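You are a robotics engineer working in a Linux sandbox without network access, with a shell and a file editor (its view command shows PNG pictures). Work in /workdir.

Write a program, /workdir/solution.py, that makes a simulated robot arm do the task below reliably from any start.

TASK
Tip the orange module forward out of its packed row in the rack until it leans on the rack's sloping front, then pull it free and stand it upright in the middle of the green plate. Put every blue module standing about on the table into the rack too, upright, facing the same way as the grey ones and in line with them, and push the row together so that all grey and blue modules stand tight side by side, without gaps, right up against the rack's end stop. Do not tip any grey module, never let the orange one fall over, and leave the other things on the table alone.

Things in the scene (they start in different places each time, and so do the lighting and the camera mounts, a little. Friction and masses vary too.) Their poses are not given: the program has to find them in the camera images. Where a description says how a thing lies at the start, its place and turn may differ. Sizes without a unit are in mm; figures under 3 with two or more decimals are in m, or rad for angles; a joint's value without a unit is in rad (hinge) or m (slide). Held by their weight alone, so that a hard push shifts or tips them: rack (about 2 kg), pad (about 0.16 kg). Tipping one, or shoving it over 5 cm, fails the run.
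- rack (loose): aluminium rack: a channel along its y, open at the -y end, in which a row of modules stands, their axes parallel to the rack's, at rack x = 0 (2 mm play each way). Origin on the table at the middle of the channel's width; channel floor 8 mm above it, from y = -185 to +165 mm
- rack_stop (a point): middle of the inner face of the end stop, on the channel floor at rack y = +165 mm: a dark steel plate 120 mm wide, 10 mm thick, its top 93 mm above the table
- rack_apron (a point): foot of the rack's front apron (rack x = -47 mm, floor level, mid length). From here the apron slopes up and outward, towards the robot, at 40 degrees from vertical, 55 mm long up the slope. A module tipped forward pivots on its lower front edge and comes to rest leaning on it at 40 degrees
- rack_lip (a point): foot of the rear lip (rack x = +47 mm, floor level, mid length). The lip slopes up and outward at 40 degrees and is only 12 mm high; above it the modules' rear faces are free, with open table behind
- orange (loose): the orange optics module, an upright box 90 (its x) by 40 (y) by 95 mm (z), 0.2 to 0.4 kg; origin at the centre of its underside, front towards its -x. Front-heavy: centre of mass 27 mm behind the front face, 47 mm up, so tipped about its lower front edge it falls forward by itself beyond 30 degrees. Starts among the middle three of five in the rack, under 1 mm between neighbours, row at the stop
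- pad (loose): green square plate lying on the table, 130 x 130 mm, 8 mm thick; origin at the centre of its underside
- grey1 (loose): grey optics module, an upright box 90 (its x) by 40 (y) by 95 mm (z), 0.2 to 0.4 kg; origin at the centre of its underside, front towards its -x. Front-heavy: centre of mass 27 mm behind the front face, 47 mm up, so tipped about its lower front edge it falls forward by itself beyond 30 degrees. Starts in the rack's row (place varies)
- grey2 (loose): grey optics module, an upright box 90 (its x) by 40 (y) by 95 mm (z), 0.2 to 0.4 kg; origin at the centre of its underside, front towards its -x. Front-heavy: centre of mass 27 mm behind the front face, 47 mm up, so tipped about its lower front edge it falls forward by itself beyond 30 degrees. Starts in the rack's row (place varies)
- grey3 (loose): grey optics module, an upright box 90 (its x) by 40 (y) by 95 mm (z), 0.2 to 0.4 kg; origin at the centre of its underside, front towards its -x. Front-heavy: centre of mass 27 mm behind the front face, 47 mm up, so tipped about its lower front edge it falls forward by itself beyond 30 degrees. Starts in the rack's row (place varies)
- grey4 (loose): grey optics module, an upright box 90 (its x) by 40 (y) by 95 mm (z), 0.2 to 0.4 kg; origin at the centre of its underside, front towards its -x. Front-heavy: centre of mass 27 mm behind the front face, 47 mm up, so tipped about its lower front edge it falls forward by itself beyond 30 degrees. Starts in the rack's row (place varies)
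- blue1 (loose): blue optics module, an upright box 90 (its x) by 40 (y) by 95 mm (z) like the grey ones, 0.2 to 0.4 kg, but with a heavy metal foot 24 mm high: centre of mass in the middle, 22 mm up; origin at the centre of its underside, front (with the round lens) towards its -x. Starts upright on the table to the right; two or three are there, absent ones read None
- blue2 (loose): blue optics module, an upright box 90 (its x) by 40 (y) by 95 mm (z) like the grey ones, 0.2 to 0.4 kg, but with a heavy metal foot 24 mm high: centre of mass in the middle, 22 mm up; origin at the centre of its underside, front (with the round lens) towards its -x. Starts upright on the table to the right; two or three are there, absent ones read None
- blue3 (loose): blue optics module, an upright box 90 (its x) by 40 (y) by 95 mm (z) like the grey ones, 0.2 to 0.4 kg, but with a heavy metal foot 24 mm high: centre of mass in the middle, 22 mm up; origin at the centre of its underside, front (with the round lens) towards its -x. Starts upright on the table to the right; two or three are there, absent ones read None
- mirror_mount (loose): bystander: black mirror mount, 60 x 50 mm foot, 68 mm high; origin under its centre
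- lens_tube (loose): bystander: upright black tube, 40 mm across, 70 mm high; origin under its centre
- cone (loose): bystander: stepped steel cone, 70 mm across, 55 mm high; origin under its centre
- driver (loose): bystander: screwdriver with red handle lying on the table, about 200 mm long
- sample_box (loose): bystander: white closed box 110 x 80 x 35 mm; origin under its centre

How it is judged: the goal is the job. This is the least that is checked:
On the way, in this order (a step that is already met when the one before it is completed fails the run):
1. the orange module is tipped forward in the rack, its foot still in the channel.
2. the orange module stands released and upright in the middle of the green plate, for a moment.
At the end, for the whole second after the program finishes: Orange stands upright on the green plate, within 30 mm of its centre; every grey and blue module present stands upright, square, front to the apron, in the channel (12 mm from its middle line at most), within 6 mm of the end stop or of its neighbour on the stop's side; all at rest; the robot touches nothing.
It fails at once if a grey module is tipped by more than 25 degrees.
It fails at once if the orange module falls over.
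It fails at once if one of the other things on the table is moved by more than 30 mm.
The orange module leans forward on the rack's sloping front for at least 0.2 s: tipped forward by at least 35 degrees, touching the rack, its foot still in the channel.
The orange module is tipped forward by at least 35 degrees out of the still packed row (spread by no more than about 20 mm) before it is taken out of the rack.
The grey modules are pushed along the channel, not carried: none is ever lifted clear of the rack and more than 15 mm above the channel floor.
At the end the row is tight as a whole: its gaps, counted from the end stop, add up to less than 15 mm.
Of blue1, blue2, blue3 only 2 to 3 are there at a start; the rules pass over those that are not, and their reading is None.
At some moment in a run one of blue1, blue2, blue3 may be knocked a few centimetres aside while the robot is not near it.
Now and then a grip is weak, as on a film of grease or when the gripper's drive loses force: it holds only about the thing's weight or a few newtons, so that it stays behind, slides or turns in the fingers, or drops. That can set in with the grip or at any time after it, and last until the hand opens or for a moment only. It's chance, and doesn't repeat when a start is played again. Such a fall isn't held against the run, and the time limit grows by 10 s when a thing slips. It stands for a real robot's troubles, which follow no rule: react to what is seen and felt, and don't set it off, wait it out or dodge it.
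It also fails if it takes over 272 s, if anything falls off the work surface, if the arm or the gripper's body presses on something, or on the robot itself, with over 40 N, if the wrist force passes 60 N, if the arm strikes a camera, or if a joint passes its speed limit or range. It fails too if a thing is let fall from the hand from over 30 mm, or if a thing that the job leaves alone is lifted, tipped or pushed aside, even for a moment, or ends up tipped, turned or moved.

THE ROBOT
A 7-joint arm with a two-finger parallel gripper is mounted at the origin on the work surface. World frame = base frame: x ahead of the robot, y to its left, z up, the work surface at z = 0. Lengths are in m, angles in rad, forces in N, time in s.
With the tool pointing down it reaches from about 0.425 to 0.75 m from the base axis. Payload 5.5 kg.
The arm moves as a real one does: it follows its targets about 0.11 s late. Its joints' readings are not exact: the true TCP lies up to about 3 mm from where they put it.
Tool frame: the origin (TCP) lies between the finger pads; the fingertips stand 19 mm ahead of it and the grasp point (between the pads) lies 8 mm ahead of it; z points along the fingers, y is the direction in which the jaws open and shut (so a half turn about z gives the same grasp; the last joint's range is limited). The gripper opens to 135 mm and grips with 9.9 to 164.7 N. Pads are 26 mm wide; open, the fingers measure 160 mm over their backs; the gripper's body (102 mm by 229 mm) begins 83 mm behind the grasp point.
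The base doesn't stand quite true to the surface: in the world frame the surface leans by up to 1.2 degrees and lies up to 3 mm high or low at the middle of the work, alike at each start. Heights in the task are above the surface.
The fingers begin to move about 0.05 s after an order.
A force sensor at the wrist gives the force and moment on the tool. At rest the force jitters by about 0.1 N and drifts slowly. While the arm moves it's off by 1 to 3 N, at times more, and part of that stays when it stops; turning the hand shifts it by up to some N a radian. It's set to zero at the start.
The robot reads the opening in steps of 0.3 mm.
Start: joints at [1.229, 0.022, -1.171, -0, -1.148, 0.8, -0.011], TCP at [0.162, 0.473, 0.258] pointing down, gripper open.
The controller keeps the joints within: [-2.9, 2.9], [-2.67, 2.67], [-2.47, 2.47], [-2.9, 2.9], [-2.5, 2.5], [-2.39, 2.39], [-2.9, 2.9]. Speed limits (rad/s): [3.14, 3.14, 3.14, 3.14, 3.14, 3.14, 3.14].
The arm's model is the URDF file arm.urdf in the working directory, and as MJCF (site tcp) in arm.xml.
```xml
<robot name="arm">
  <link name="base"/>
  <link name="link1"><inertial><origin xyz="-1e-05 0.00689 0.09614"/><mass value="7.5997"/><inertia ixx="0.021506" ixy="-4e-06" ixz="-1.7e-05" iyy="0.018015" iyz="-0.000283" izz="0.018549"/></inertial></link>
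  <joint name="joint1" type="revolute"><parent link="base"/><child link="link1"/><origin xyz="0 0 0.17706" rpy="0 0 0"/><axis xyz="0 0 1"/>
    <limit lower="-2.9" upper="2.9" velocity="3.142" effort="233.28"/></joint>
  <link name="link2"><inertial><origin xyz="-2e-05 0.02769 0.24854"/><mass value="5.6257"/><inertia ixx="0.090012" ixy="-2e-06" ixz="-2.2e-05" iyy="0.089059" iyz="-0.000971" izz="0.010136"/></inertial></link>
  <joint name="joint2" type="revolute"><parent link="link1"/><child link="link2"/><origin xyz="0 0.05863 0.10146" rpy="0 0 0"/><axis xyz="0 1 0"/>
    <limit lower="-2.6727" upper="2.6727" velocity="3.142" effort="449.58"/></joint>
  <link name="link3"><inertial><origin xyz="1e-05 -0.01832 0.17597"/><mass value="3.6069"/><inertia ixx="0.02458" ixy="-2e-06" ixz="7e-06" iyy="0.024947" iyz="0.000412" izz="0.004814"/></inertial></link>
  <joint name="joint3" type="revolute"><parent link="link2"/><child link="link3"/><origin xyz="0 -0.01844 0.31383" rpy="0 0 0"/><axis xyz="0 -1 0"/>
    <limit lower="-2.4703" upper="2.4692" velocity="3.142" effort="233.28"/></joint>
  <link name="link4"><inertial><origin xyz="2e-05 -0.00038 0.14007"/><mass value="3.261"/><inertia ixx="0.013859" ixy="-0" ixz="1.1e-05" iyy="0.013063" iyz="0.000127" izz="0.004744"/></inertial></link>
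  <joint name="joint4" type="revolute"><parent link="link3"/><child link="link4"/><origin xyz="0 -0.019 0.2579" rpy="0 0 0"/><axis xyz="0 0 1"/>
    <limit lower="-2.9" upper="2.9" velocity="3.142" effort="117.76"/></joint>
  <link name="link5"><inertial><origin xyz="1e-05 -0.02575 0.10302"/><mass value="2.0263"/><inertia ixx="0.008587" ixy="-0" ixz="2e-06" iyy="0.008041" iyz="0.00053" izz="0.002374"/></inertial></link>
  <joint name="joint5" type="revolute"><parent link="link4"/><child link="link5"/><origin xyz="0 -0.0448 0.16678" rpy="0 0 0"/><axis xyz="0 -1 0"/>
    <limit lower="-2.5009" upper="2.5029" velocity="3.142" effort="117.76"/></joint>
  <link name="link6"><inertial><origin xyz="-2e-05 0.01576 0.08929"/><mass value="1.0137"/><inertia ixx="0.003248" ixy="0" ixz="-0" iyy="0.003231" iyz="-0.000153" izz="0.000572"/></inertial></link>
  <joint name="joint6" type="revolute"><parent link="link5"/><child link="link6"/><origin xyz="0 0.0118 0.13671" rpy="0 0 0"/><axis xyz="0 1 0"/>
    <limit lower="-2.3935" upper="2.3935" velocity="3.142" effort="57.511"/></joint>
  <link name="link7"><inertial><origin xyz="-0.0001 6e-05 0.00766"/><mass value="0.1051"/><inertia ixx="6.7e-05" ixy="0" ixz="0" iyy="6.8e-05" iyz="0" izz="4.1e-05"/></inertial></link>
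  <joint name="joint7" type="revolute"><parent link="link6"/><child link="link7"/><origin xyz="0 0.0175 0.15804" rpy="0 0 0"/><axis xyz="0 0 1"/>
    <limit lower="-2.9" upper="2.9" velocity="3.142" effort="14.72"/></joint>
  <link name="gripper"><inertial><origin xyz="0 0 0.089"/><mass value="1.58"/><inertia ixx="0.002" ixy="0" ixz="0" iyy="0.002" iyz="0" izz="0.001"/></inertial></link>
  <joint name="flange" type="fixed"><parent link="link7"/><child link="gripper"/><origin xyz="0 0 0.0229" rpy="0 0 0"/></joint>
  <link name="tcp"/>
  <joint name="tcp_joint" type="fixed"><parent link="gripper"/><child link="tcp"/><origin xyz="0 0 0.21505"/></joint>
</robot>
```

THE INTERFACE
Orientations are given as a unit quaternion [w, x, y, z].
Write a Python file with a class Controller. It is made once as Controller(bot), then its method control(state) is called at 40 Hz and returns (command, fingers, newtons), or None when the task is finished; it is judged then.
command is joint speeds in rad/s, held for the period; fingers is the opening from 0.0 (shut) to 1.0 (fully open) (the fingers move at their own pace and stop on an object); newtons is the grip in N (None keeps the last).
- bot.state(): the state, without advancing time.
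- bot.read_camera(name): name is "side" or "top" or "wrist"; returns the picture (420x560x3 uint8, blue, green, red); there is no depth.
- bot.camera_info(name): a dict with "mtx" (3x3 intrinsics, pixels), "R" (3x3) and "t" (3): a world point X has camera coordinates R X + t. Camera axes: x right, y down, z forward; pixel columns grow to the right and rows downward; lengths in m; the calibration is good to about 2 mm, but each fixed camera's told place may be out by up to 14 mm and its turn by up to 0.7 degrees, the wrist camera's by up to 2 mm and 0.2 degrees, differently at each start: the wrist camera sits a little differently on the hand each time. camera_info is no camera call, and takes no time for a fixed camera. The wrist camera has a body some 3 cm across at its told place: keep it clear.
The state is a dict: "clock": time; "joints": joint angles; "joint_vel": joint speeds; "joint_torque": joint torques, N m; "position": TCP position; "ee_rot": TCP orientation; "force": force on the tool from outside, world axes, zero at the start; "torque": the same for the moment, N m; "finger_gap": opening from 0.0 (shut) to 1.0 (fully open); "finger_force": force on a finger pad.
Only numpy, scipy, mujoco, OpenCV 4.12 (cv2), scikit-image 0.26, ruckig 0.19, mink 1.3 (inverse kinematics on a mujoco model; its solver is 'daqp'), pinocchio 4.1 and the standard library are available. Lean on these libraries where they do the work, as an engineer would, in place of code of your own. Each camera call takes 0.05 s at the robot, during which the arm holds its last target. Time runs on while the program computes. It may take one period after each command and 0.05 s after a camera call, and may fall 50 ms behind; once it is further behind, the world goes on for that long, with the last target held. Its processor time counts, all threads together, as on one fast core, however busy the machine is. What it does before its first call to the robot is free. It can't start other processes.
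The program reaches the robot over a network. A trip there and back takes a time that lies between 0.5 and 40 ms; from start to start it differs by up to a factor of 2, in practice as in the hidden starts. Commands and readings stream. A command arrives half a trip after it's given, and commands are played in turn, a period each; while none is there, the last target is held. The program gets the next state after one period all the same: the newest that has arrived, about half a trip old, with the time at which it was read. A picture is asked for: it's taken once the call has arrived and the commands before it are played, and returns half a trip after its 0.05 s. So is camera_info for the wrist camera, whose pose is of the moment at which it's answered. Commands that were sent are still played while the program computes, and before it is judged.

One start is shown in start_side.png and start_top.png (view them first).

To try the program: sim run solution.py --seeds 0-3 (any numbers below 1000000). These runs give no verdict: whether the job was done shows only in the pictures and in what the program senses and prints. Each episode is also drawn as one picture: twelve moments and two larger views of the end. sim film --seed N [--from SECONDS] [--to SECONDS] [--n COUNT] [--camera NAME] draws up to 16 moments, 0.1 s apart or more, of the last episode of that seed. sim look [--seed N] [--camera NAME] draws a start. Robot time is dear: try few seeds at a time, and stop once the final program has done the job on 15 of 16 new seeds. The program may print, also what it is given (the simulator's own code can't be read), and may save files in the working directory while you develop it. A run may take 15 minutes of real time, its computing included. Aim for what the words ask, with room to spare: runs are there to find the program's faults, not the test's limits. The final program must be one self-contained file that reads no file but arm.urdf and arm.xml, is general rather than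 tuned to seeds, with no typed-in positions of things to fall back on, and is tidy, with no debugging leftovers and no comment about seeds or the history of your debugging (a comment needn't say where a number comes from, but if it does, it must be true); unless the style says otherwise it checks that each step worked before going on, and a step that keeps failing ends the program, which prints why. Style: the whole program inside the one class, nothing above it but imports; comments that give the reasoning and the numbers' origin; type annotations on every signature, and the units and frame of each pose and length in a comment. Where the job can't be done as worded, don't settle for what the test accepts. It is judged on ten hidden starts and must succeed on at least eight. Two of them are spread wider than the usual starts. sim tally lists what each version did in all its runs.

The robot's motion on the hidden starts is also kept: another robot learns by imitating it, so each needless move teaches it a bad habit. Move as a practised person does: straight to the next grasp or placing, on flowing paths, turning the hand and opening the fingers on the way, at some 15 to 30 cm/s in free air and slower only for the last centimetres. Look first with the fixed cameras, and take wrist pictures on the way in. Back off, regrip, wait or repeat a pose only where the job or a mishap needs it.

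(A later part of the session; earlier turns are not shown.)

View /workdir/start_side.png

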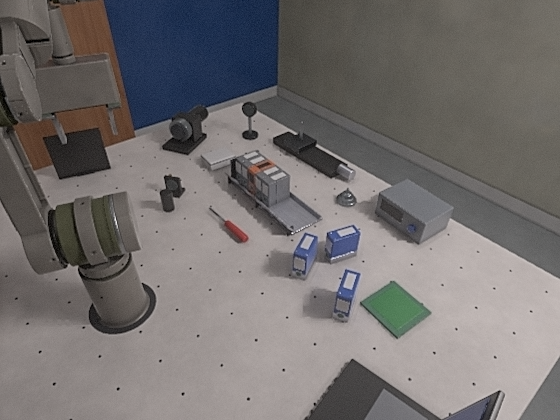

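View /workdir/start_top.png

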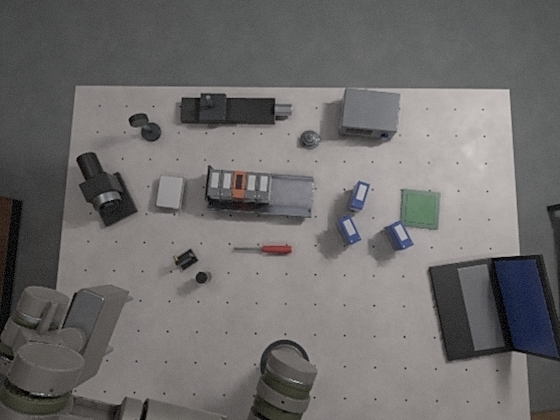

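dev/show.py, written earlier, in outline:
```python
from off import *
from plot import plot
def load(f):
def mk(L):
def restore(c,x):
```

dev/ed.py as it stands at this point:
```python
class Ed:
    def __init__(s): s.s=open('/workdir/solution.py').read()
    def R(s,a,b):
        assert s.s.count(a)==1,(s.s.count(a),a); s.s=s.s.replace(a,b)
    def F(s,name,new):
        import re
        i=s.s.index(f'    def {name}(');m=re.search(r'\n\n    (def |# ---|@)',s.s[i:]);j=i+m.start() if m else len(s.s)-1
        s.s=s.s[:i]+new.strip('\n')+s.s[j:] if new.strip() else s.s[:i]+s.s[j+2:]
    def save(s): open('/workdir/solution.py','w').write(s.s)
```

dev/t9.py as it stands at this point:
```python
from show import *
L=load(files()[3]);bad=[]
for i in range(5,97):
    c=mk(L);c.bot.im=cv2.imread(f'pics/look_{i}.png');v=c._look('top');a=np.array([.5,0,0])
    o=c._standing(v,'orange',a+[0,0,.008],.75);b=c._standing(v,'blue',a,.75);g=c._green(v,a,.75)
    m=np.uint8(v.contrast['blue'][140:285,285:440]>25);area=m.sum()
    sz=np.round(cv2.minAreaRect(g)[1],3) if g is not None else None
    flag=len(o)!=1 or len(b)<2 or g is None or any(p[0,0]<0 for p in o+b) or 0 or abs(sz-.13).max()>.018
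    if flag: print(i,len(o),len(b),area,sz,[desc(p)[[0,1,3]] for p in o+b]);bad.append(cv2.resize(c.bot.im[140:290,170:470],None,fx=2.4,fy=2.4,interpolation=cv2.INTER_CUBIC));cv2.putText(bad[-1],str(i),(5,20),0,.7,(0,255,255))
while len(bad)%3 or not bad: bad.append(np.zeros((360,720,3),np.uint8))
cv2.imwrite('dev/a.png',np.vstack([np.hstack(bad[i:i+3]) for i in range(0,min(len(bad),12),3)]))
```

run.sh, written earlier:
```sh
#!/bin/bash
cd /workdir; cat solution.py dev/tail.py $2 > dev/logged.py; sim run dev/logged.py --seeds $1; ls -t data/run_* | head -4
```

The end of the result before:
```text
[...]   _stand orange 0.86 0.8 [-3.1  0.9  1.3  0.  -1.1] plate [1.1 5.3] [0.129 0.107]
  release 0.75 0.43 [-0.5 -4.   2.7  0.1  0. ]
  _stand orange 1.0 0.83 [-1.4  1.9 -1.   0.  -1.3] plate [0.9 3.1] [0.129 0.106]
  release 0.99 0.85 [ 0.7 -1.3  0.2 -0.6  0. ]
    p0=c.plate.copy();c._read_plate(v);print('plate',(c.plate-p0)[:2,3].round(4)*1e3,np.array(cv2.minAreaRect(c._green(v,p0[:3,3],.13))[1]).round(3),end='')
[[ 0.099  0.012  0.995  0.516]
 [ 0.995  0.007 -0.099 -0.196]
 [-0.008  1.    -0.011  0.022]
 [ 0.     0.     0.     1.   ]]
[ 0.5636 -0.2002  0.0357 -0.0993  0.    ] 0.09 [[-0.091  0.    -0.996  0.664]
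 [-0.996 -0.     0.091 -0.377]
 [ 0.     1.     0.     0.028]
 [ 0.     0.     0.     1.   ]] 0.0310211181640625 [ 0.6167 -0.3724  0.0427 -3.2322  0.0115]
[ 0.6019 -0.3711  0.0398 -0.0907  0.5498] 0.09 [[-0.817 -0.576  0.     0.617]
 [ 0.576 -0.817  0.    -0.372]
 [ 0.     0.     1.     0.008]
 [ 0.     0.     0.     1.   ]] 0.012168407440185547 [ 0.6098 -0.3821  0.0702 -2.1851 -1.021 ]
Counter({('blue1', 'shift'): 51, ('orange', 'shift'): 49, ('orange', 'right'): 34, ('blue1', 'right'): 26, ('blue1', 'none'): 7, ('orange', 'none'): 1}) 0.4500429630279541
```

```bash
cd /workdir; cat > dev/t13.py <<'E'
from show import *
L=load(files()[3]);r=[]
for i in range(5,97):
    c=mk(L);c.bot.im=cv2.imread(f'pics/look_{i}.png');v=c._look('top');g=cv2.blur(v.contrast['green'],(9,9));o=g.copy();y,x=np.unravel_index(g[140:260,350:470].argmax(),(120,120));y+=140;x+=350;o[y-40:y+40,x-40:x+40]=0;r.append((round(float(g[y,x]),1),i,round(float(o[90:400,60:510].max()),1)))
print(sorted(r)[:10],sorted(x[2] for x in r)[-5:])
cv2.imwrite('dev/a.png',cv2.resize(cv2.imread('pics/look_87.png'),None,fx=2,fy=2))
E
python dev/t13.py
```

View /workdir/dev/a.png

```text
[(14.8, 87, 1.4), (17.9, 19, 1.2), (18.0, 66, 1.0), (20.1, 55, 1.2), (20.2, 27, 1.0), (20.3, 39, 1.6), (20.3, 64, 1.2), (22.4, 90, 2.5), (22.6, 42, 1.3), (22.9, 84, 1.2)] [3.1, 3.2, 3.3, 3.4, 4.0]
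```

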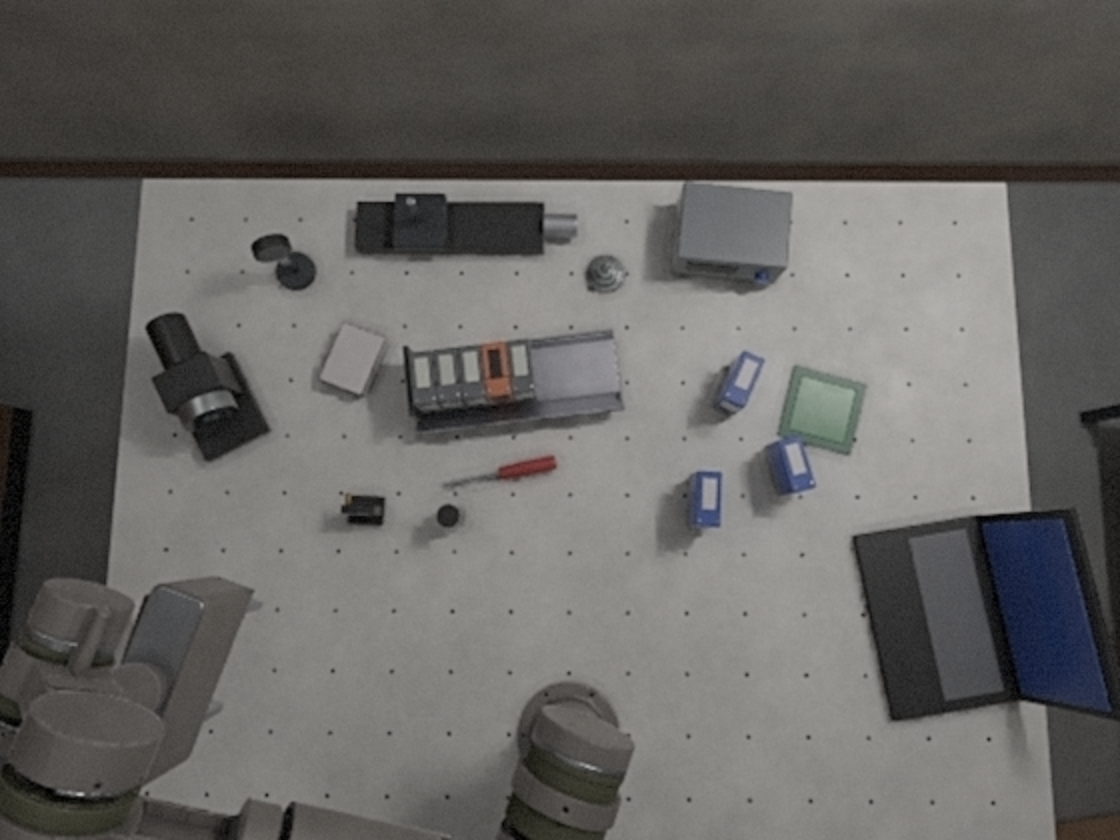

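```bash
cd /workdir; cat > dev/e9.py <<'E'
from ed import Ed
e=Ed();R=e.R;F=e.F
R('''        # Its dull rim is about 13 grey levels greener than the table, its middle about 40.
        mask = cv2.morphologyEx(np.uint8(plan > 7), cv2.MORPH_OPEN, np.ones((3, 3), np.uint8))
        index = cv2.connectedComponents(mask)[1]
        vivid = np.bincount(index[(plan > 16) & (mask > 0)], minlength=1)
        if vivid.max() * self.CELL ** 2 < 0.1 * self.PLATE ** 2:
            return None
        outline = cv2.convexHull(cv2.findNonZero(np.uint8(index == vivid.argmax())))
''','''        # The table stays under 5 grey levels of green; the plate has 13 on its dull rim
        # and 40 in the middle, which glare can bring down to 15.
        mask = cv2.morphologyEx(np.uint8(plan > 6), cv2.MORPH_OPEN, np.ones((3, 3), np.uint8))
        contours = cv2.findContours(mask, cv2.RETR_EXTERNAL, cv2.CHAIN_APPROX_SIMPLE)[0]
        outline = max(map(cv2.convexHull, contours), key=cv2.contourArea, default=None)
        if outline is None or not 0.2 < cv2.contourArea(outline) * (self.CELL / self.PLATE) ** 2 < 1.4:
            return None
''')
R('''        shift = self.plate[:2, :2] @ np.clip(0.0, *np.sort(bounds, axis=0))
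''','''        shift = self.plate[:2, :2] @ np.clip(0.0, *np.sort(bounds, axis=0))
        if np.linalg.norm(shift) > 0.04:  # more than the top camera can be out
            return np.zeros(2)
''')
R('''        ahead = np.array([0.5, 0.0, 0.0])  # with 0.75 m round it, covers all the arm reaches
        orange = self._standing(view, "orange", ahead + [0, 0, self.FLOOR], 0.75)
        blues = self._standing(view, "blue", ahead, 0.75)
        plate = self._find_plate(view, ahead, 0.75)
''','''        orange = self._standing(view, "orange", self.AHEAD + [0, 0, self.FLOOR], self.REACH)
        blues = self._standing(view, "blue", self.AHEAD, self.REACH)
        plate = self._find_plate(view, self.AHEAD, self.REACH)
''')
R('''    DOWN = np.array([0.0, 0.0, -1.0])
''','')
R('''    # Labels in the module's''','''    REACH = 0.75       # of the arm; a square this far to each side of AHEAD is searched
    AHEAD = np.array([0.5, 0.0, 0.0])
    DOWN = np.array([0.0, 0.0, -1.0])

    # Labels in the module's''')
R("    PAD = 0.008        # grasp point ahead of the TCP\n\n","    PAD = 0.008        # grasp point ahead of the TCP\n")
R('''                self.lost.add(name)

    # ------------------------------------------------------------------ grasps''','''                self.lost.add(name)
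        # Glare that hid a blue module from one fixed camera will not hide it from both.
        for pose in (pose for view in (top, side)
                     for pose in self._standing(view, "blue", self.AHEAD, self.REACH)):
            if len(self.modules) < 4 and all(self._apart(pose, known) > 0.08
                                             for known in self.modules.values()):
                self.modules[f"blue{len(self.modules)}"] = pose

    # ------------------------------------------------------------------ grasps''')
R('''wrist, top = self._look("wrist"), self._look("top")''','''wrist, top, side = (self._look(camera) for camera in ("wrist", "top", "side"))''')
e.save()
E
python dev/e9.py; python dev/t9.py; python - <<'E'
import sys;sys.path.insert(0,'dev')
from show import *
l,p=pickle.load(open('data/p1.pkl','rb'));d={x['tag']:x for x in p}
c=Controller(Bot(d['w0']['c'],{'wrist':d['w0']['info'],'side':d['s0']['info']}))
for f in ['pics/look_1.png','pics/look_2.png','pics/look_3.png','start_side.png']:
    c.bot.im=cv2.imread(f);print([desc(p) for p in c._standing(c._look('side'),'blue',c.AHEAD,.75)])
E
cat > dev/inj2.py <<'E'
    def _inject(s,r):
        if r is None: return r
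        d=s.__dict__.setdefault('_d',{})
        if s.held is not None:
            k='orange' if s.held.name=='orange' else 'blue'
            p=s.state['position']
            if k not in d and p[2]>.17 and ((k=='orange' and p[1]<-.02) or (k=='blue' and s._in_row(s._tool(s.state))[1]>-.31 and len(s.done)==2)): d[k]=s.time; print('INJECT',k,p)
            if k in d and s.time-d[k]<.15: return r[0],s.held.width/.135+.02,r[2]
        return r
E
rm data/run_1799218235407*; dev/run.sh 6,7,8 dev/inj2.py
```

```text
[array([ 427.7, -143.4,   -0.1,  -17. ,    0. ]), array([ 440.3, -348.3,    0. ,    5.9,    0. ]), array([ 615.1, -187.9,   -0.2,   18.5,    0. ]), array([ 551.2, -219.6,   -0.1, -143. ,    0. ])]
[array([ 367.6, -312.9,    0. ,  -24. ,    0. ]), array([ 457.3, -247.2,   -0.1,   12.1,    0. ])]
[array([ 642.5, -247.5,   -0.4,    3.9,    0. ]), array([ 384.1, -243.2,   -0.1,    0.9,    0. ])]
[array([ 527.1, -253.1,   -0.3,  -19.5,    0. ]), array([ 418.9, -216.7,   -0.2,   24.6,    0. ]), array([ 401.2, -378.1,   -0.2,   26.2,    0. ])]
seed 6: ran (39.99 s, 0.97 s of it while the program computed)
  peaks (forces smoothed over 0.04 s; joint_speed as a share of its limit): {'wrist_N': 10.09, 'joint_speed': 0.76}
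  printed:
    orange leans by 43 degrees
    INJECT orange [ 0.50568715 -0.02592521  0.20547767]
    9.0 s, orange: it slipped out of the fingers
    orange leans by 91 degrees
    19.9 s, orange: it does not lean or lie as expected
    23.5 s, orange: it does not lean or lie as expected
    27.0 s, orange: it does not lean or lie as expected
    30.6 s, orange: it does not lean or lie as expected
    34.0 s, orange: it does not lean or lie as expected
    37.6 s, orange: it does not lean or lie as expected
    Stopped: orange is not in place after 8 attempts.
seed 7: ran (46.97 s, 0.33 s of it while the program computed)
  peaks (forces smoothed over 0.04 s; joint_speed as a share of its limit): {'wrist_N': 12.92, 'joint_speed': 0.76}
  printed:
    orange leans by 43 degrees
    INJECT orange [ 0.47778279 -0.02679111  0.20713087]
    9.1 s, orange: it slipped out of the fingers
    orange leans by 91 degrees
    orange stands 2 mm off the plate's centre
    blue2 stands -1.8 mm short of its place, stop felt: True
    INJECT blue [ 0.51097876 -0.07253633  0.19731993]
    32.1 s, blue1: it slipped out of the fingers
    blue1 stands -0.3 mm short of its place, stop felt: True
    blue3 stands -0.0 mm short of its place, stop felt: True
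    Done: the orange module is on the plate and the row is tight.
seed 8: ran (70.61 s, 0.66 s of it while the program computed)
  peaks (forces smoothed over 0.04 s; joint_speed as a share of its limit): {'wrist_N': 15.17, 'joint_speed': 0.76}
  printed:
    orange leans by 44 degrees
    INJECT orange [ 0.51868563 -0.02575166  0.20781447]
    9.1 s, orange: it slipped out of the fingers
    orange leans by 91 degrees
    orange leans by 90 degrees
    orange stands 2 mm off the plate's centre
    blue2 stands -0.7 mm short of its place, stop felt: True
    INJECT blue [ 0.50884501 -0.06658533  0.19619945]
    36.6 s, blue1: it slipped out of the fingers
    blue1 leans by 89 degrees
    blue1 leans by 90 degrees
    blue1 stands -1.7 mm short of its place, stop felt: True
    orange is not seen where it belongs
    orange stands 1 mm off the plate's centre
    Done: the orange module is on the plate and the row is tight.
seed 6 drawn, picture: /workdir/pics/film_15_6.png
seed 7 drawn, picture: /workdir/pics/film_15_7.png
seed 8 drawn, picture: /workdir/pics/film_15_8.png
3 run
data/run_1799219725789304682.pkl
data/run_1799219725273929633.pkl
data/run_1799219725505936810.pkl
data/run_1799219315424461232.pkl
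```

```bash
cd /workdir; for k in -1 -2 -3; do python dev/show.py $k | tail -1; done; python dev/show.py -3 9 31 >/dev/null; cp dev/b.png dev/c.png
```

```text
69.30  [ 560.6 -372.6  160.     2.     0.1] [-0.8  0.6  0.6] cpu 0
38.67  [ 616.5 -373.7  160.   114.6    0. ] [-0.2  0.4  0.2] cpu 0
45.46  [584.3  -8.2 160.  -94.6  -0.8] [-0.3 -1.2  1.2] cpu 207
```

```bash
cd /workdir; python dev/show.py -2 9 28 | grep -v "_wait\|_feel"; cp dev/b.png dev/c.png;  python dev/show.py -1 23 70 >/dev/null; python - <<'E'
import sys;sys.path.insert(0,'dev')
from show import *
L=load(files()[-1]);c=mk(L)
for x in L:
    if x[0]=='pic' and x[5] in('<genexpr>','_review') and x[1]=='top':
        v=restore(c,x);p=c._find_plate(v,c.plate[:3,3],.2);print(desc(c.plate),desc(p),[desc(o) for o in c._standing(v,'orange',p[:3,3],.1)],cv2.minAreaRect(c._green(v,p[:3,3],.2)),c._labels(v,'black',p[:3,3],.1))
        cv2.imwrite('dev/a.png',cv2.resize(x[2][150:240,340:450],None,fx=7,fy=7,interpolation=cv2.INTER_CUBIC))
E
```

View /workdir/dev/c.png

View /workdir/dev/a.png

View /workdir/dev/b.png

```text
9.02 _fetch/_search/_travel [ 540.3 -152.1  204.9   -3.7   16.8] [1.2 1.3 2. ] cpu 0
9.82 _fetch/_enter_slanted/_travel [ 607.9 -122.5  240.    -3.7    0. ] [ 0.4 -0.2 -1.5] cpu 326
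10.62 _fetch/_enter_slanted/_go [ 574.9 -194.6  193.7   -6.5    0. ] [ 0.4 -2.2  0. ] cpu 3
11.44 _fetch/_enter_slanted/_go [ 572.3 -200.3   88.9   -6.8    0. ] [-0.1 -0.4 -1. ] cpu 430
12.40 _fetch/_grip [ 572.2 -199.6   34.8   -6.8    0. ] [-0.2 -0.5  0.3] cpu 0
12.75 _stand/_lift/_go [ 572.2 -199.6   34.9   -6.8    0. ] [1.2 0.9 8.2] cpu 3
13.25 _stand/_go [ 572.2 -199.6  108.7   -6.7    0. ] [-0.8 -1.  -6.2] cpu 2
14.68 _stand/_swoop/_go [ 614.3 -364.7  162.7  108.8    0.7] [ 0.2 -1.7 -2.6] cpu 32
16.37 _stand/_withdraw/_go [ 615.1 -372.8   43.   114.     1.5] [-0.9 -0.1  0.2] cpu 34
16.97 _fetch/_enter_slanted/_travel [ 615.1 -372.8  120.8  114.     1.5] [-0.7 -1.3  0.4] cpu 12
19.04 _fetch/_enter_slanted/_go [ 596.5 -332.5  189.4  -62.2   31. ] [-1.   1.1  0.4] cpu 1
19.87 _back_off/_withdraw/_go [ 596.2 -331.8   89.   -65.4   31.5] [ 1.3 -0.7 -1.8] cpu 458
20.60 _fetch/_enter_slanted/_travel [ 583.8 -304.8  138.9  -65.4   31.5] [-0.9 -1.   1.6] cpu 55
22.70 _fetch/_enter_slanted/_go [ 616.  -372.6  189.6  112.     0.5] [-1.   1.2 -0.4] cpu 0
23.48 _back_off/_withdraw/_go [ 616.5 -373.7  100.5  114.6    0. ] [-0.5  0.7 -0.3] cpu 445
24.06 _fetch/_enter_slanted/_travel [ 616.5 -373.7  127.8  114.6    0. ] [ 1.5 -0.7 -1.4] cpu 20
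26.16 _fetch/_enter_slanted/_go [ 596.3 -331.4  189.5  -62.9   31.5] [-0.6 -1.9 -0.4] cpu 0
26.98 _back_off/_withdraw/_go [ 596.  -330.8   88.9  -65.6   32. ] [-0.5 -1.  -1.2] cpu 396
27.70 _fetch/_enter_slanted/_travel [ 583.5 -303.4  138.5  -65.6   32. ] [-0.7  0.1 -0. ] cpu 42
[ 616.4 -364.6    8.    -4.4    0. ] [ 576.6 -372.4    8.     2.     0. ] [array([ 613. , -364.7,    7.8,  114.6,    0. ])] ((0.5767393112182617, -0.3722545802593231), (0.0721682459115982, 0.12984584271907806), 2.045443534851074) [(array([ 0.61  , -0.3572,  0.103 ]), np.float64(2.010638919136799))]
```

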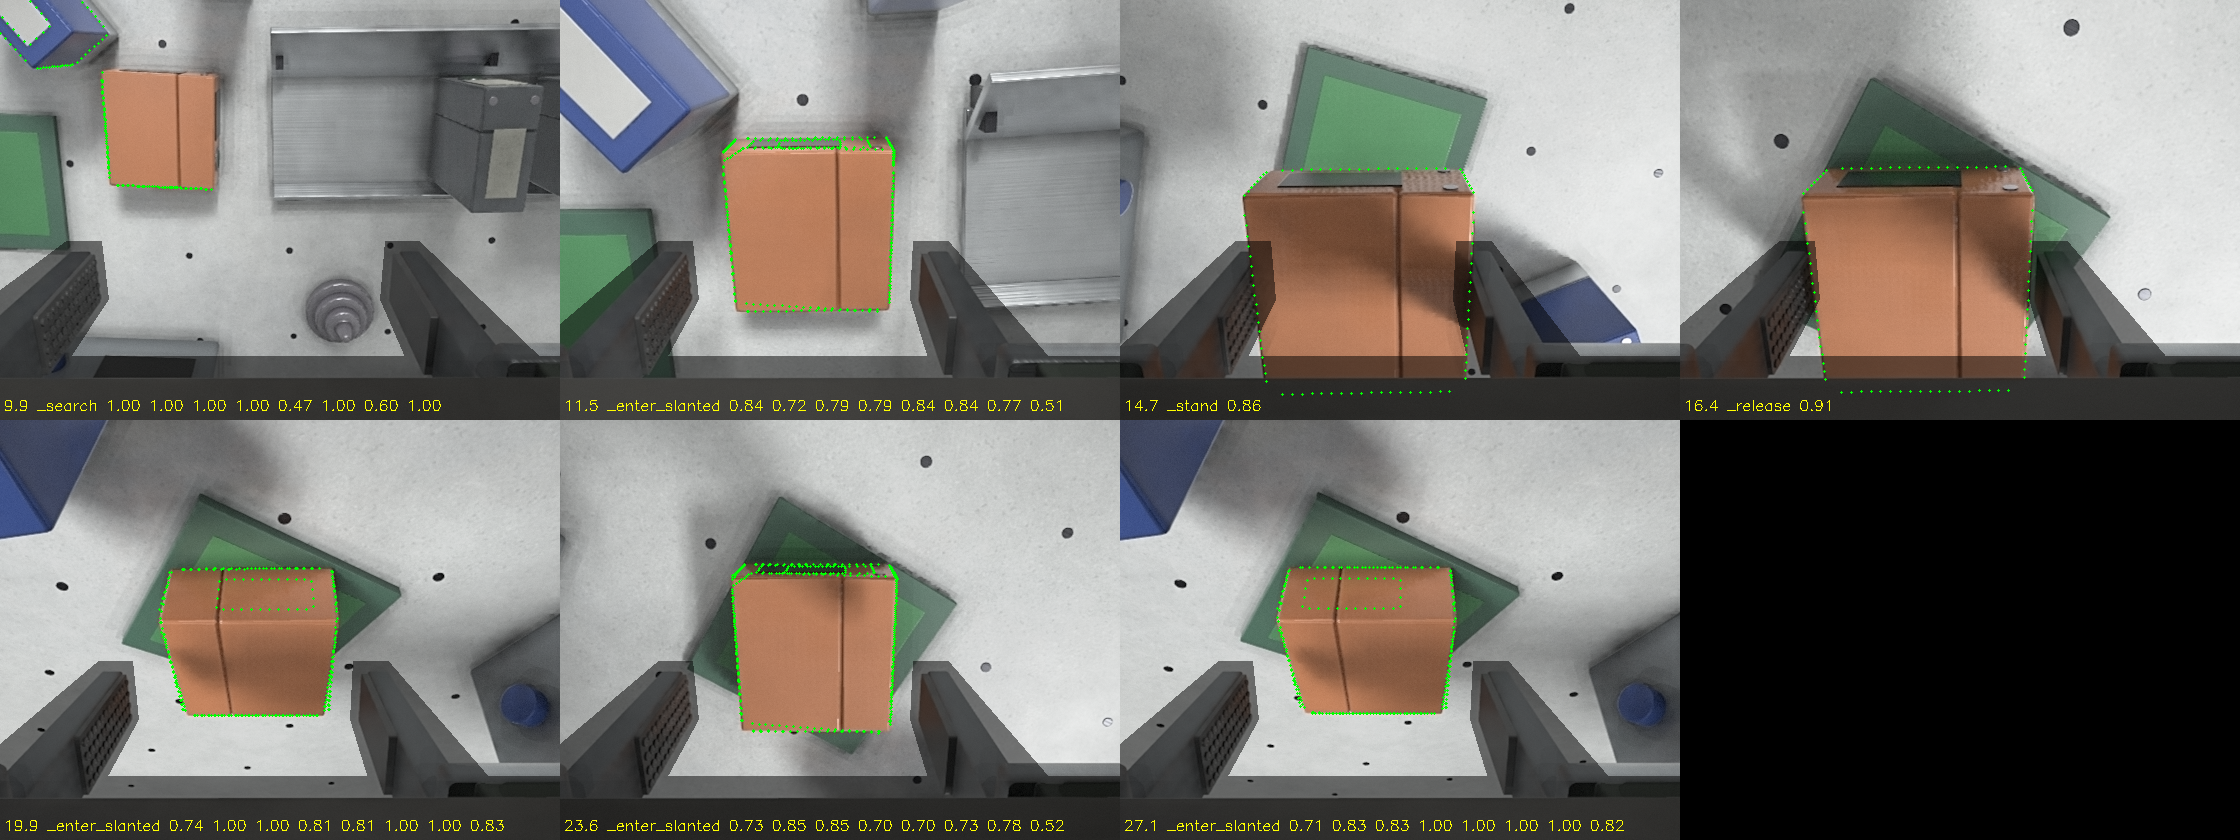

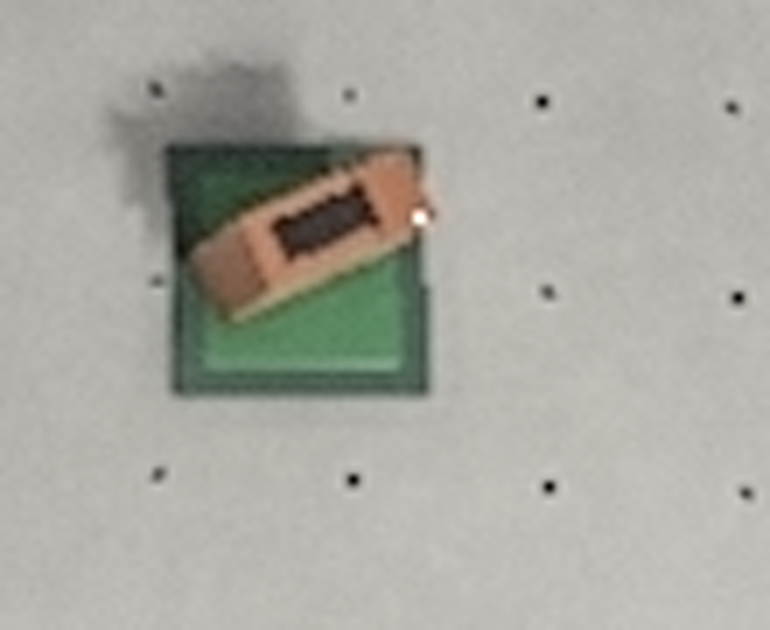

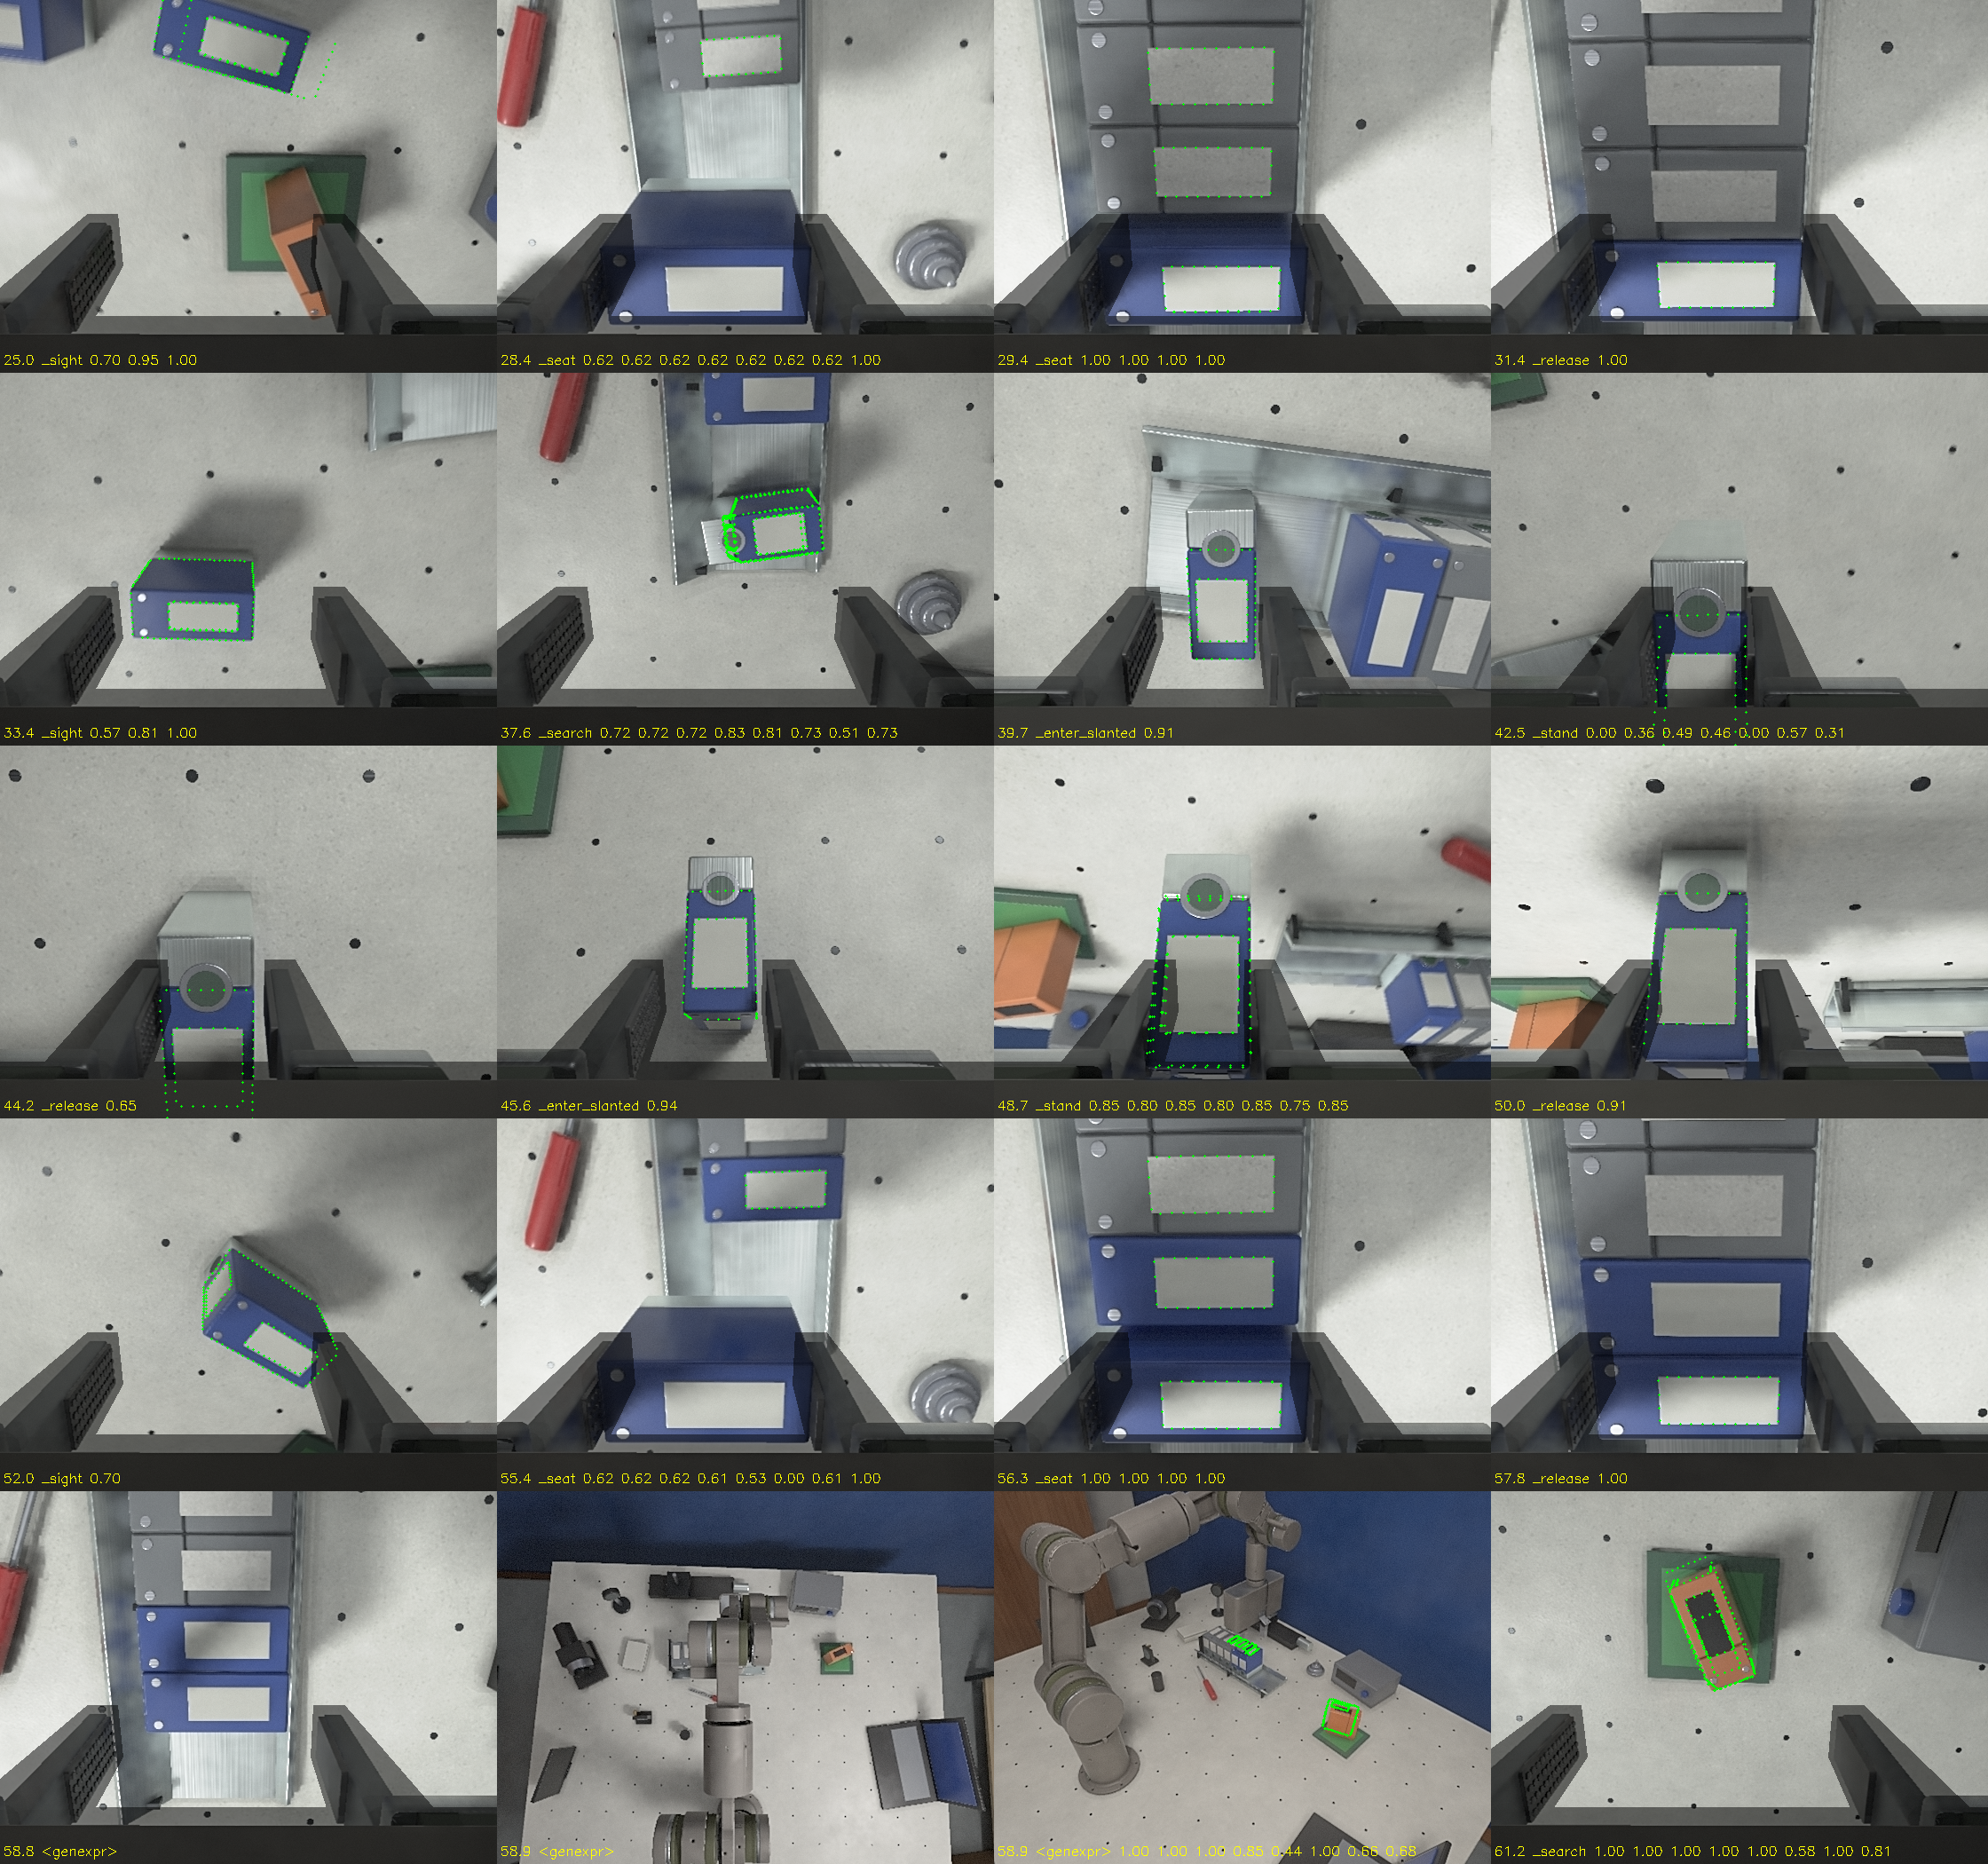

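```bash
cd /workdir; cat > dev/e10.py <<'E'
from ed import Ed
e=Ed();R=e.R;F=e.F
R('''        outline = max(map(cv2.convexHull, contours), key=cv2.contourArea, default=None)
        if outline is None or not 0.2 < cv2.contourArea(outline) * (self.CELL / self.PLATE) ** 2 < 1.4:
            return None
        return np.float32(centre[:2] + outline[:, 0] * self.CELL - radius)
''','''        pieces = sorted((np.float32(centre[:2] + contour[:, 0] * self.CELL - radius)
                         for contour in contours), key=cv2.contourArea, reverse=True)
        if not pieces or cv2.contourArea(pieces[0]) < 0.1 * self.PLATE ** 2:
            return None
        # A module on or before the plate can cut it in two.
        return np.vstack([piece for piece in pieces if cv2.contourArea(piece) > 0.02 * self.PLATE ** 2
                          and np.linalg.norm(piece.mean(axis=0) - pieces[0].mean(axis=0)) < self.PLATE])
''')
R('''        """Pose of the plate, in a view that shows all its sides."""''','''        """Pose of the plate, if the view shows the whole square (glare may take its rim)."""''')
R('''        (x, y), _, angle = cv2.minAreaRect(green)
''','''        (x, y), sides, angle = cv2.minAreaRect(green)
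        if not 0.09 < min(sides) < max(sides) + 1e-6 < min(sides) + 0.025:
            return None
''')
R("if not 0.09 < min(sides) < max(sides) + 1e-6 < min(sides) + 0.025:","if min(sides) < 0.09 or np.ptp(sides) > 0.025:")
R('''        plate = self._find_plate(view, self.AHEAD, self.REACH)
''','''        plate = self._find_plate(view, self.AHEAD, self.REACH)
        if plate is None:
            plate = self._find_plate(self._look("side"), self.AHEAD, self.REACH)
''')
R('''        if np.linalg.norm(shift) > 0.04:  # more than the top camera can be out''','''        if np.ptp(local, axis=0).max() > 1.2 * self.PLATE:  # then not all of it is plate''')
R('''                if name == "orange":  # in falling it may have pushed a blue one
                    self._read_standing(view, "blue", pose)
''','''                if name == "orange":  # in falling it may have pushed the plate or a blue one
                    self._read_plate(view)
                    self._read_standing(view, "blue", pose)
                    # Leaning in its slot, the rack fixes its pose better than a picture does.
                    leaning = self._tipped(self._slot(self._in_row(pose)[1]), self.LEAN)
                    if self._in_slot(pose) and pose[:3, 2] @ leaning[:3, 2] > np.cos(0.2):
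                        self.modules[name] = leaning
''')
R('''        x, y, z = self._in_row(module)
        if name == "orange" and abs(x) < 0.03 and self.end < y < 0 and z < 0.05:''','''        if name == "orange" and self._in_slot(module):''')
R('''        if name == "orange" and self._upright(module) and (
                self.row is None or (self._in_channel(module) and self._in_row(module)[1] > self.end)):''','''        if name == "orange" and self._upright(module) and (self.row is None or self._in_slot(module)):''')
R('''    def _in_channel(''','''    def _in_slot(self, module: np.ndarray) -> bool:
        """Whether a module, upright or leaning, has its foot between the grey ones."""
        x, y, z = self._in_row(module)
        return bool(abs(x) < 0.03 and self.end < y < 0 and z < 0.05)

    def _in_channel(''')
R('''            if len(self.modules) < 4 and all(self._apart(pose, known) > 0.08
                                             for known in self.modules.values()):''','''            if len(self.modules) < 4 and all(self._apart(pose, known) > 0.14 for other, known
                                             in self.modules.items() if other != "orange"):''')
R('''        if match < 0.5 or (expected[2, 2] < 0.5 and match < 0.85):''','''        if match < 0.5 or self._label_vote(view, self._colour(name), seen) < 0:''')
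R('''        score, pose = self._best_fit(view, colour, blob, guesses[:4 if upright else 16],
                                     "upright" if upright else "free")
        return pose if score > 1.3 else None
''','''        fits = [self._scored_fit(view, colour, blob, guess, "upright" if upright else "free")
                for guess in guesses[:4 if upright else 16]]
        # A box has the same outline either way up, so the labels have the casting vote.
        score, pose = max(fits, key=lambda fit: fit[0] + 0.25 * self._label_vote(view, colour, fit[1]))
        return pose if score > 1.3 else None

    def _label_vote(self, view: Controller.View, colour: str, pose: np.ndarray) -> int:
        """For each label that a module at a pose would show: 1 if it is there, -1 if not."""
        contrast, vote = view.contrast[self._shade(colour)], 0
        for centre, u, v in (self.TOP_LABEL, self.FRONT_LABEL):
            sight = self._place(np.linalg.inv(pose), view.camera[:3, 3]) - centre
            facing = sight @ np.cross(u, v) / np.linalg.norm(sight) / np.linalg.norm(np.cross(u, v))
            # Two points on the label, and two beyond its ends.
            points = self._place(pose, centre + np.outer([-0.5, 0.5, -1.2, 1.2], u))
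            pixels = np.float32([self._project(view, points)])
            if facing > 0.08 and cv2.remap(view.usable, pixels, None, cv2.INTER_NEAREST).all():
                levels = cv2.remap(contrast, pixels, None, cv2.INTER_LINEAR)[0]
                vote += 1 if levels[2:].mean() - levels[:2].mean() > 15 else -1
        return vote
''')
F('_best_fit','''
    def _scored_fit(self, view: Controller.View, colour: str, mask: np.ndarray,
                    guess: np.ndarray, freedom: str) -> tuple[float, np.ndarray]:
        """Score and pose of the fit from a guess. The score adds the share of edges matched
        to the overlap with the colour's mask, so 2 is perfect."""
        pose, match = self._fit(view, colour, guess, freedom, 14)
        return match + self._overlap(mask, self._draw(view, colour, pose)), pose
''')
R('self._best_fit(view, colour, mask, [view.tool @ self.in_hand], "held")','self._scored_fit(view, colour, mask, view.tool @ self.in_hand, "held")')
R('''other_score, other = self._best_fit(view, colour, mask, guesses[:6], "held")''','''other_score, other = max((self._scored_fit(view, colour, mask, guess, "held")
                                      for guess in guesses[:6]), key=lambda fit: fit[0])''')
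R("if score < 1.6:","if score < 1.55:")
R('''        shade = "black" if colour == "orange" else "white"
        found = []''','''        shade, found = self._shade(colour), []''')
R('''    def _corners(''','''    @staticmethod
    def _shade(colour: str) -> str:
        """Of the labels on a module of a colour."""
        return "black" if colour == "orange" else "white"

    def _corners(''')
R('''            edge = strength > 4  # grey levels per pixel; the noise is about 2''','''            # Grey levels per pixel. Colour is blurred, but less noisy than brightness.
            edge = strength > (2 if colour in ("orange", "blue") else 4)''')
R("point, tilts = self._place(module, [over, 0, 0.069]), [lean]","point, tilts = self._place(module, [over, 0, 0.069]), [lean, 0.75 * lean, 0.5 * lean]")
R("not 0.16 < np.hypot","not 0.18 < np.hypot")
R("GRIP = 30.0 ","GRIP = 22.0 ")
# yielding with a bias
R('''        force = self.forces[-1] @ self.give
''','''        force = (self.forces[-1] - self.idle) @ self.give
''')
R("The first 2 N may be the sensor's error.","The first 1.5 N may be the sensor's error.")
R("np.clip(force, -2.0, 2.0)","np.clip(force, -1.5, 1.5)")
R('''        self.forces: deque''','''        self.idle = np.zeros(3)        # N, the force reading when it began to yield
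        self.forces: deque''')
R("        self.give = self._tool_at(self.goal)[:3, :3]\n","        self.give, self.idle = self._tool_at(self.goal)[:3, :3], np.median(self.forces, axis=0)\n")
R("        along, self.give = self.row[:3, 1], self.row[:3, :1]\n","        along = self.row[:3, 1]\n        self.give, self.idle = self.row[:3, :1], np.median(self.forces, axis=0)\n")
R("        self.time += self.PERIOD\n","        self.time += self.PERIOD * self.pace\n")
R('''        speeds /= max(1.0, np.abs(speeds).max() / 2.4)  # rad/s; the limit is 3.14
''','''        # Where a joint would pass 2.2 rad/s (its limit is 3.14) the strokes' clock slows
        # down, which keeps the hand on its path.
        load = max(np.abs(speeds).max() / 2.2, 0.9)
        self.pace = float(np.clip(self.pace / load, 0.2, 1.0))
        speeds /= max(load / 1.15, 1.0)
''')
R('''        self.goal = self._hand(self._tool(self.state)) ''','''        self.pace = 1.0                                  # how fast that time runs
        self.goal = self._hand(self._tool(self.state)) ''')
e.save()
E
python dev/e10.py; python dev/t9.py; cat > dev/t14.py <<'E'
from show import *
for f in files()[-3:]:
  L=load(f);c=mk(L);print(f)
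  for x in L:
    if x[0]!='pic': continue
    v=restore(c,x);t=x[4]['clock']
    if x[5] in('_search','_enter_slanted') and x[1]=='wrist' and t>8:
        n='orange' if v.contrast['orange'].max()>60 and (v.contrast['orange']>50).sum()>4000 and t<36 or t>60 else 'blue1'
        p=c._recognise(v,n);print(' ',round(t,1),x[5],n,c.modules[n][:3,2].round(1),None if p is None else (p[:3,2].round(1),c._label_vote(v,c._colour(n),p)))
    if x[1]=='top' and t>20: print('  plate',desc(c.plate),desc(c._find_plate(v,c.plate[:3,3],.2)))
# blocked grasps over the still pictures
L=load(files()[0]);bl=0
for i in range(5,97):
    c=mk(L);c.bot.im=cv2.imread(f'pics/look_{i}.png');c._survey();o=c.modules['orange'];c.homes=[p[:3,3] for k,p in c.modules.items() if k!='orange']
    c.row=o@c._pose([0,.081,0],[0,0,0]);c.end=-.162;c.modules['orange']=c._tipped(o,c.LEAN);g=c._plan('orange')
    if abs(g.hand[4]-c.LEAN)>.01 or abs(c._yaw(g.spot)-c._yaw(c.plate))>.01: print(i,'orange',g.hand,desc(g.spot))
    c.modules['orange']=g.spot;c.done=['orange'];c.goal[:2]=g.spot[:2,3]
    while (n:=c._choose()):
        if c._row_grasp(n,c.modules[n]) is None: print(i,'blocked',n,{k:desc(p) for k,p in c.modules.items()})
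        c.done.append(n);c.modules[n]=c._slot(-.04*(len(c.done)+2))
E
python dev/t14.py
```

```text
/workdir/data/run_1799219725273929633.pkl
  10.0 _search blue1 [0. 0. 1.] (array([-1. ,  0.1,  0.1]), 0)
  11.3 _search orange [-0.4 -0.   0.9] (array([-0.9, -0.5, -0.1]), 0)
  13.1 _enter_slanted orange [-0.9 -0.5 -0.1] (array([ 0.9,  0.5, -0. ]), 0)
  33.1 _search blue1 [-0.  0.  1.] (array([-0., -0.,  1.]), 1)
  plate [ 490.1 -436.1    8.    10.6    0. ] [ 489.7 -435.4    8.    11.9    0. ]
/workdir/data/run_1799219725505936810.pkl
  9.9 _search orange [-0.4  0.   0.9] (array([-1. ,  0.1,  0. ]), 2)
  11.5 _enter_slanted orange [ 1.  -0.1 -0. ] (array([-1. ,  0.1,  0. ]), 1)
  19.9 _enter_slanted orange [-0.4  0.9  0. ] (array([ 0.4, -0.9, -0. ]), 0)
  23.6 _enter_slanted orange [ 0.4 -0.9 -0. ] (array([ 0.4, -0.9, -0. ]), 1)
  27.1 _enter_slanted orange [-0.4  0.9 -0. ] (array([ 0.4, -0.9, -0. ]), 0)
  30.6 _enter_slanted orange [ 0.4 -0.9 -0. ] (array([ 0.4, -0.9,  0. ]), 1)
  34.1 _enter_slanted orange [-0.4  0.9 -0. ] (array([ 0.4, -0.9, -0. ]), 0)
  37.7 _enter_slanted blue1 [0. 0. 1.] None
/workdir/data/run_1799219725789304682.pkl
  10.0 _search orange [-0.3 -0.   0.9] (array([ 0.6, -0.8, -0. ]), 0)
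  11.8 _enter_slanted orange [ 0.6 -0.8 -0. ] (array([ 0.6, -0.8, -0. ]), 0)
  17.6 _enter_slanted orange [-0.6 -0.8  0. ] (array([-0.6, -0.8, -0. ]), 1)
  37.6 _search blue1 [-0.  0.  1.] (array([1. , 0.2, 0.1]), 1)
  39.7 _enter_slanted blue1 [1.  0.2 0. ] (array([1. , 0.2, 0. ]), 1)
  45.6 _enter_slanted blue1 [0. 1. 0.] (array([0., 1., 0.]), 2)
  plate [ 616.4 -364.6    8.    -4.4    0. ] [ 603.4 -372.6    8.     0.     0. ]
  61.2 _search orange [0. 0. 1.] (array([ 0., -0.,  1.]), 1)
```

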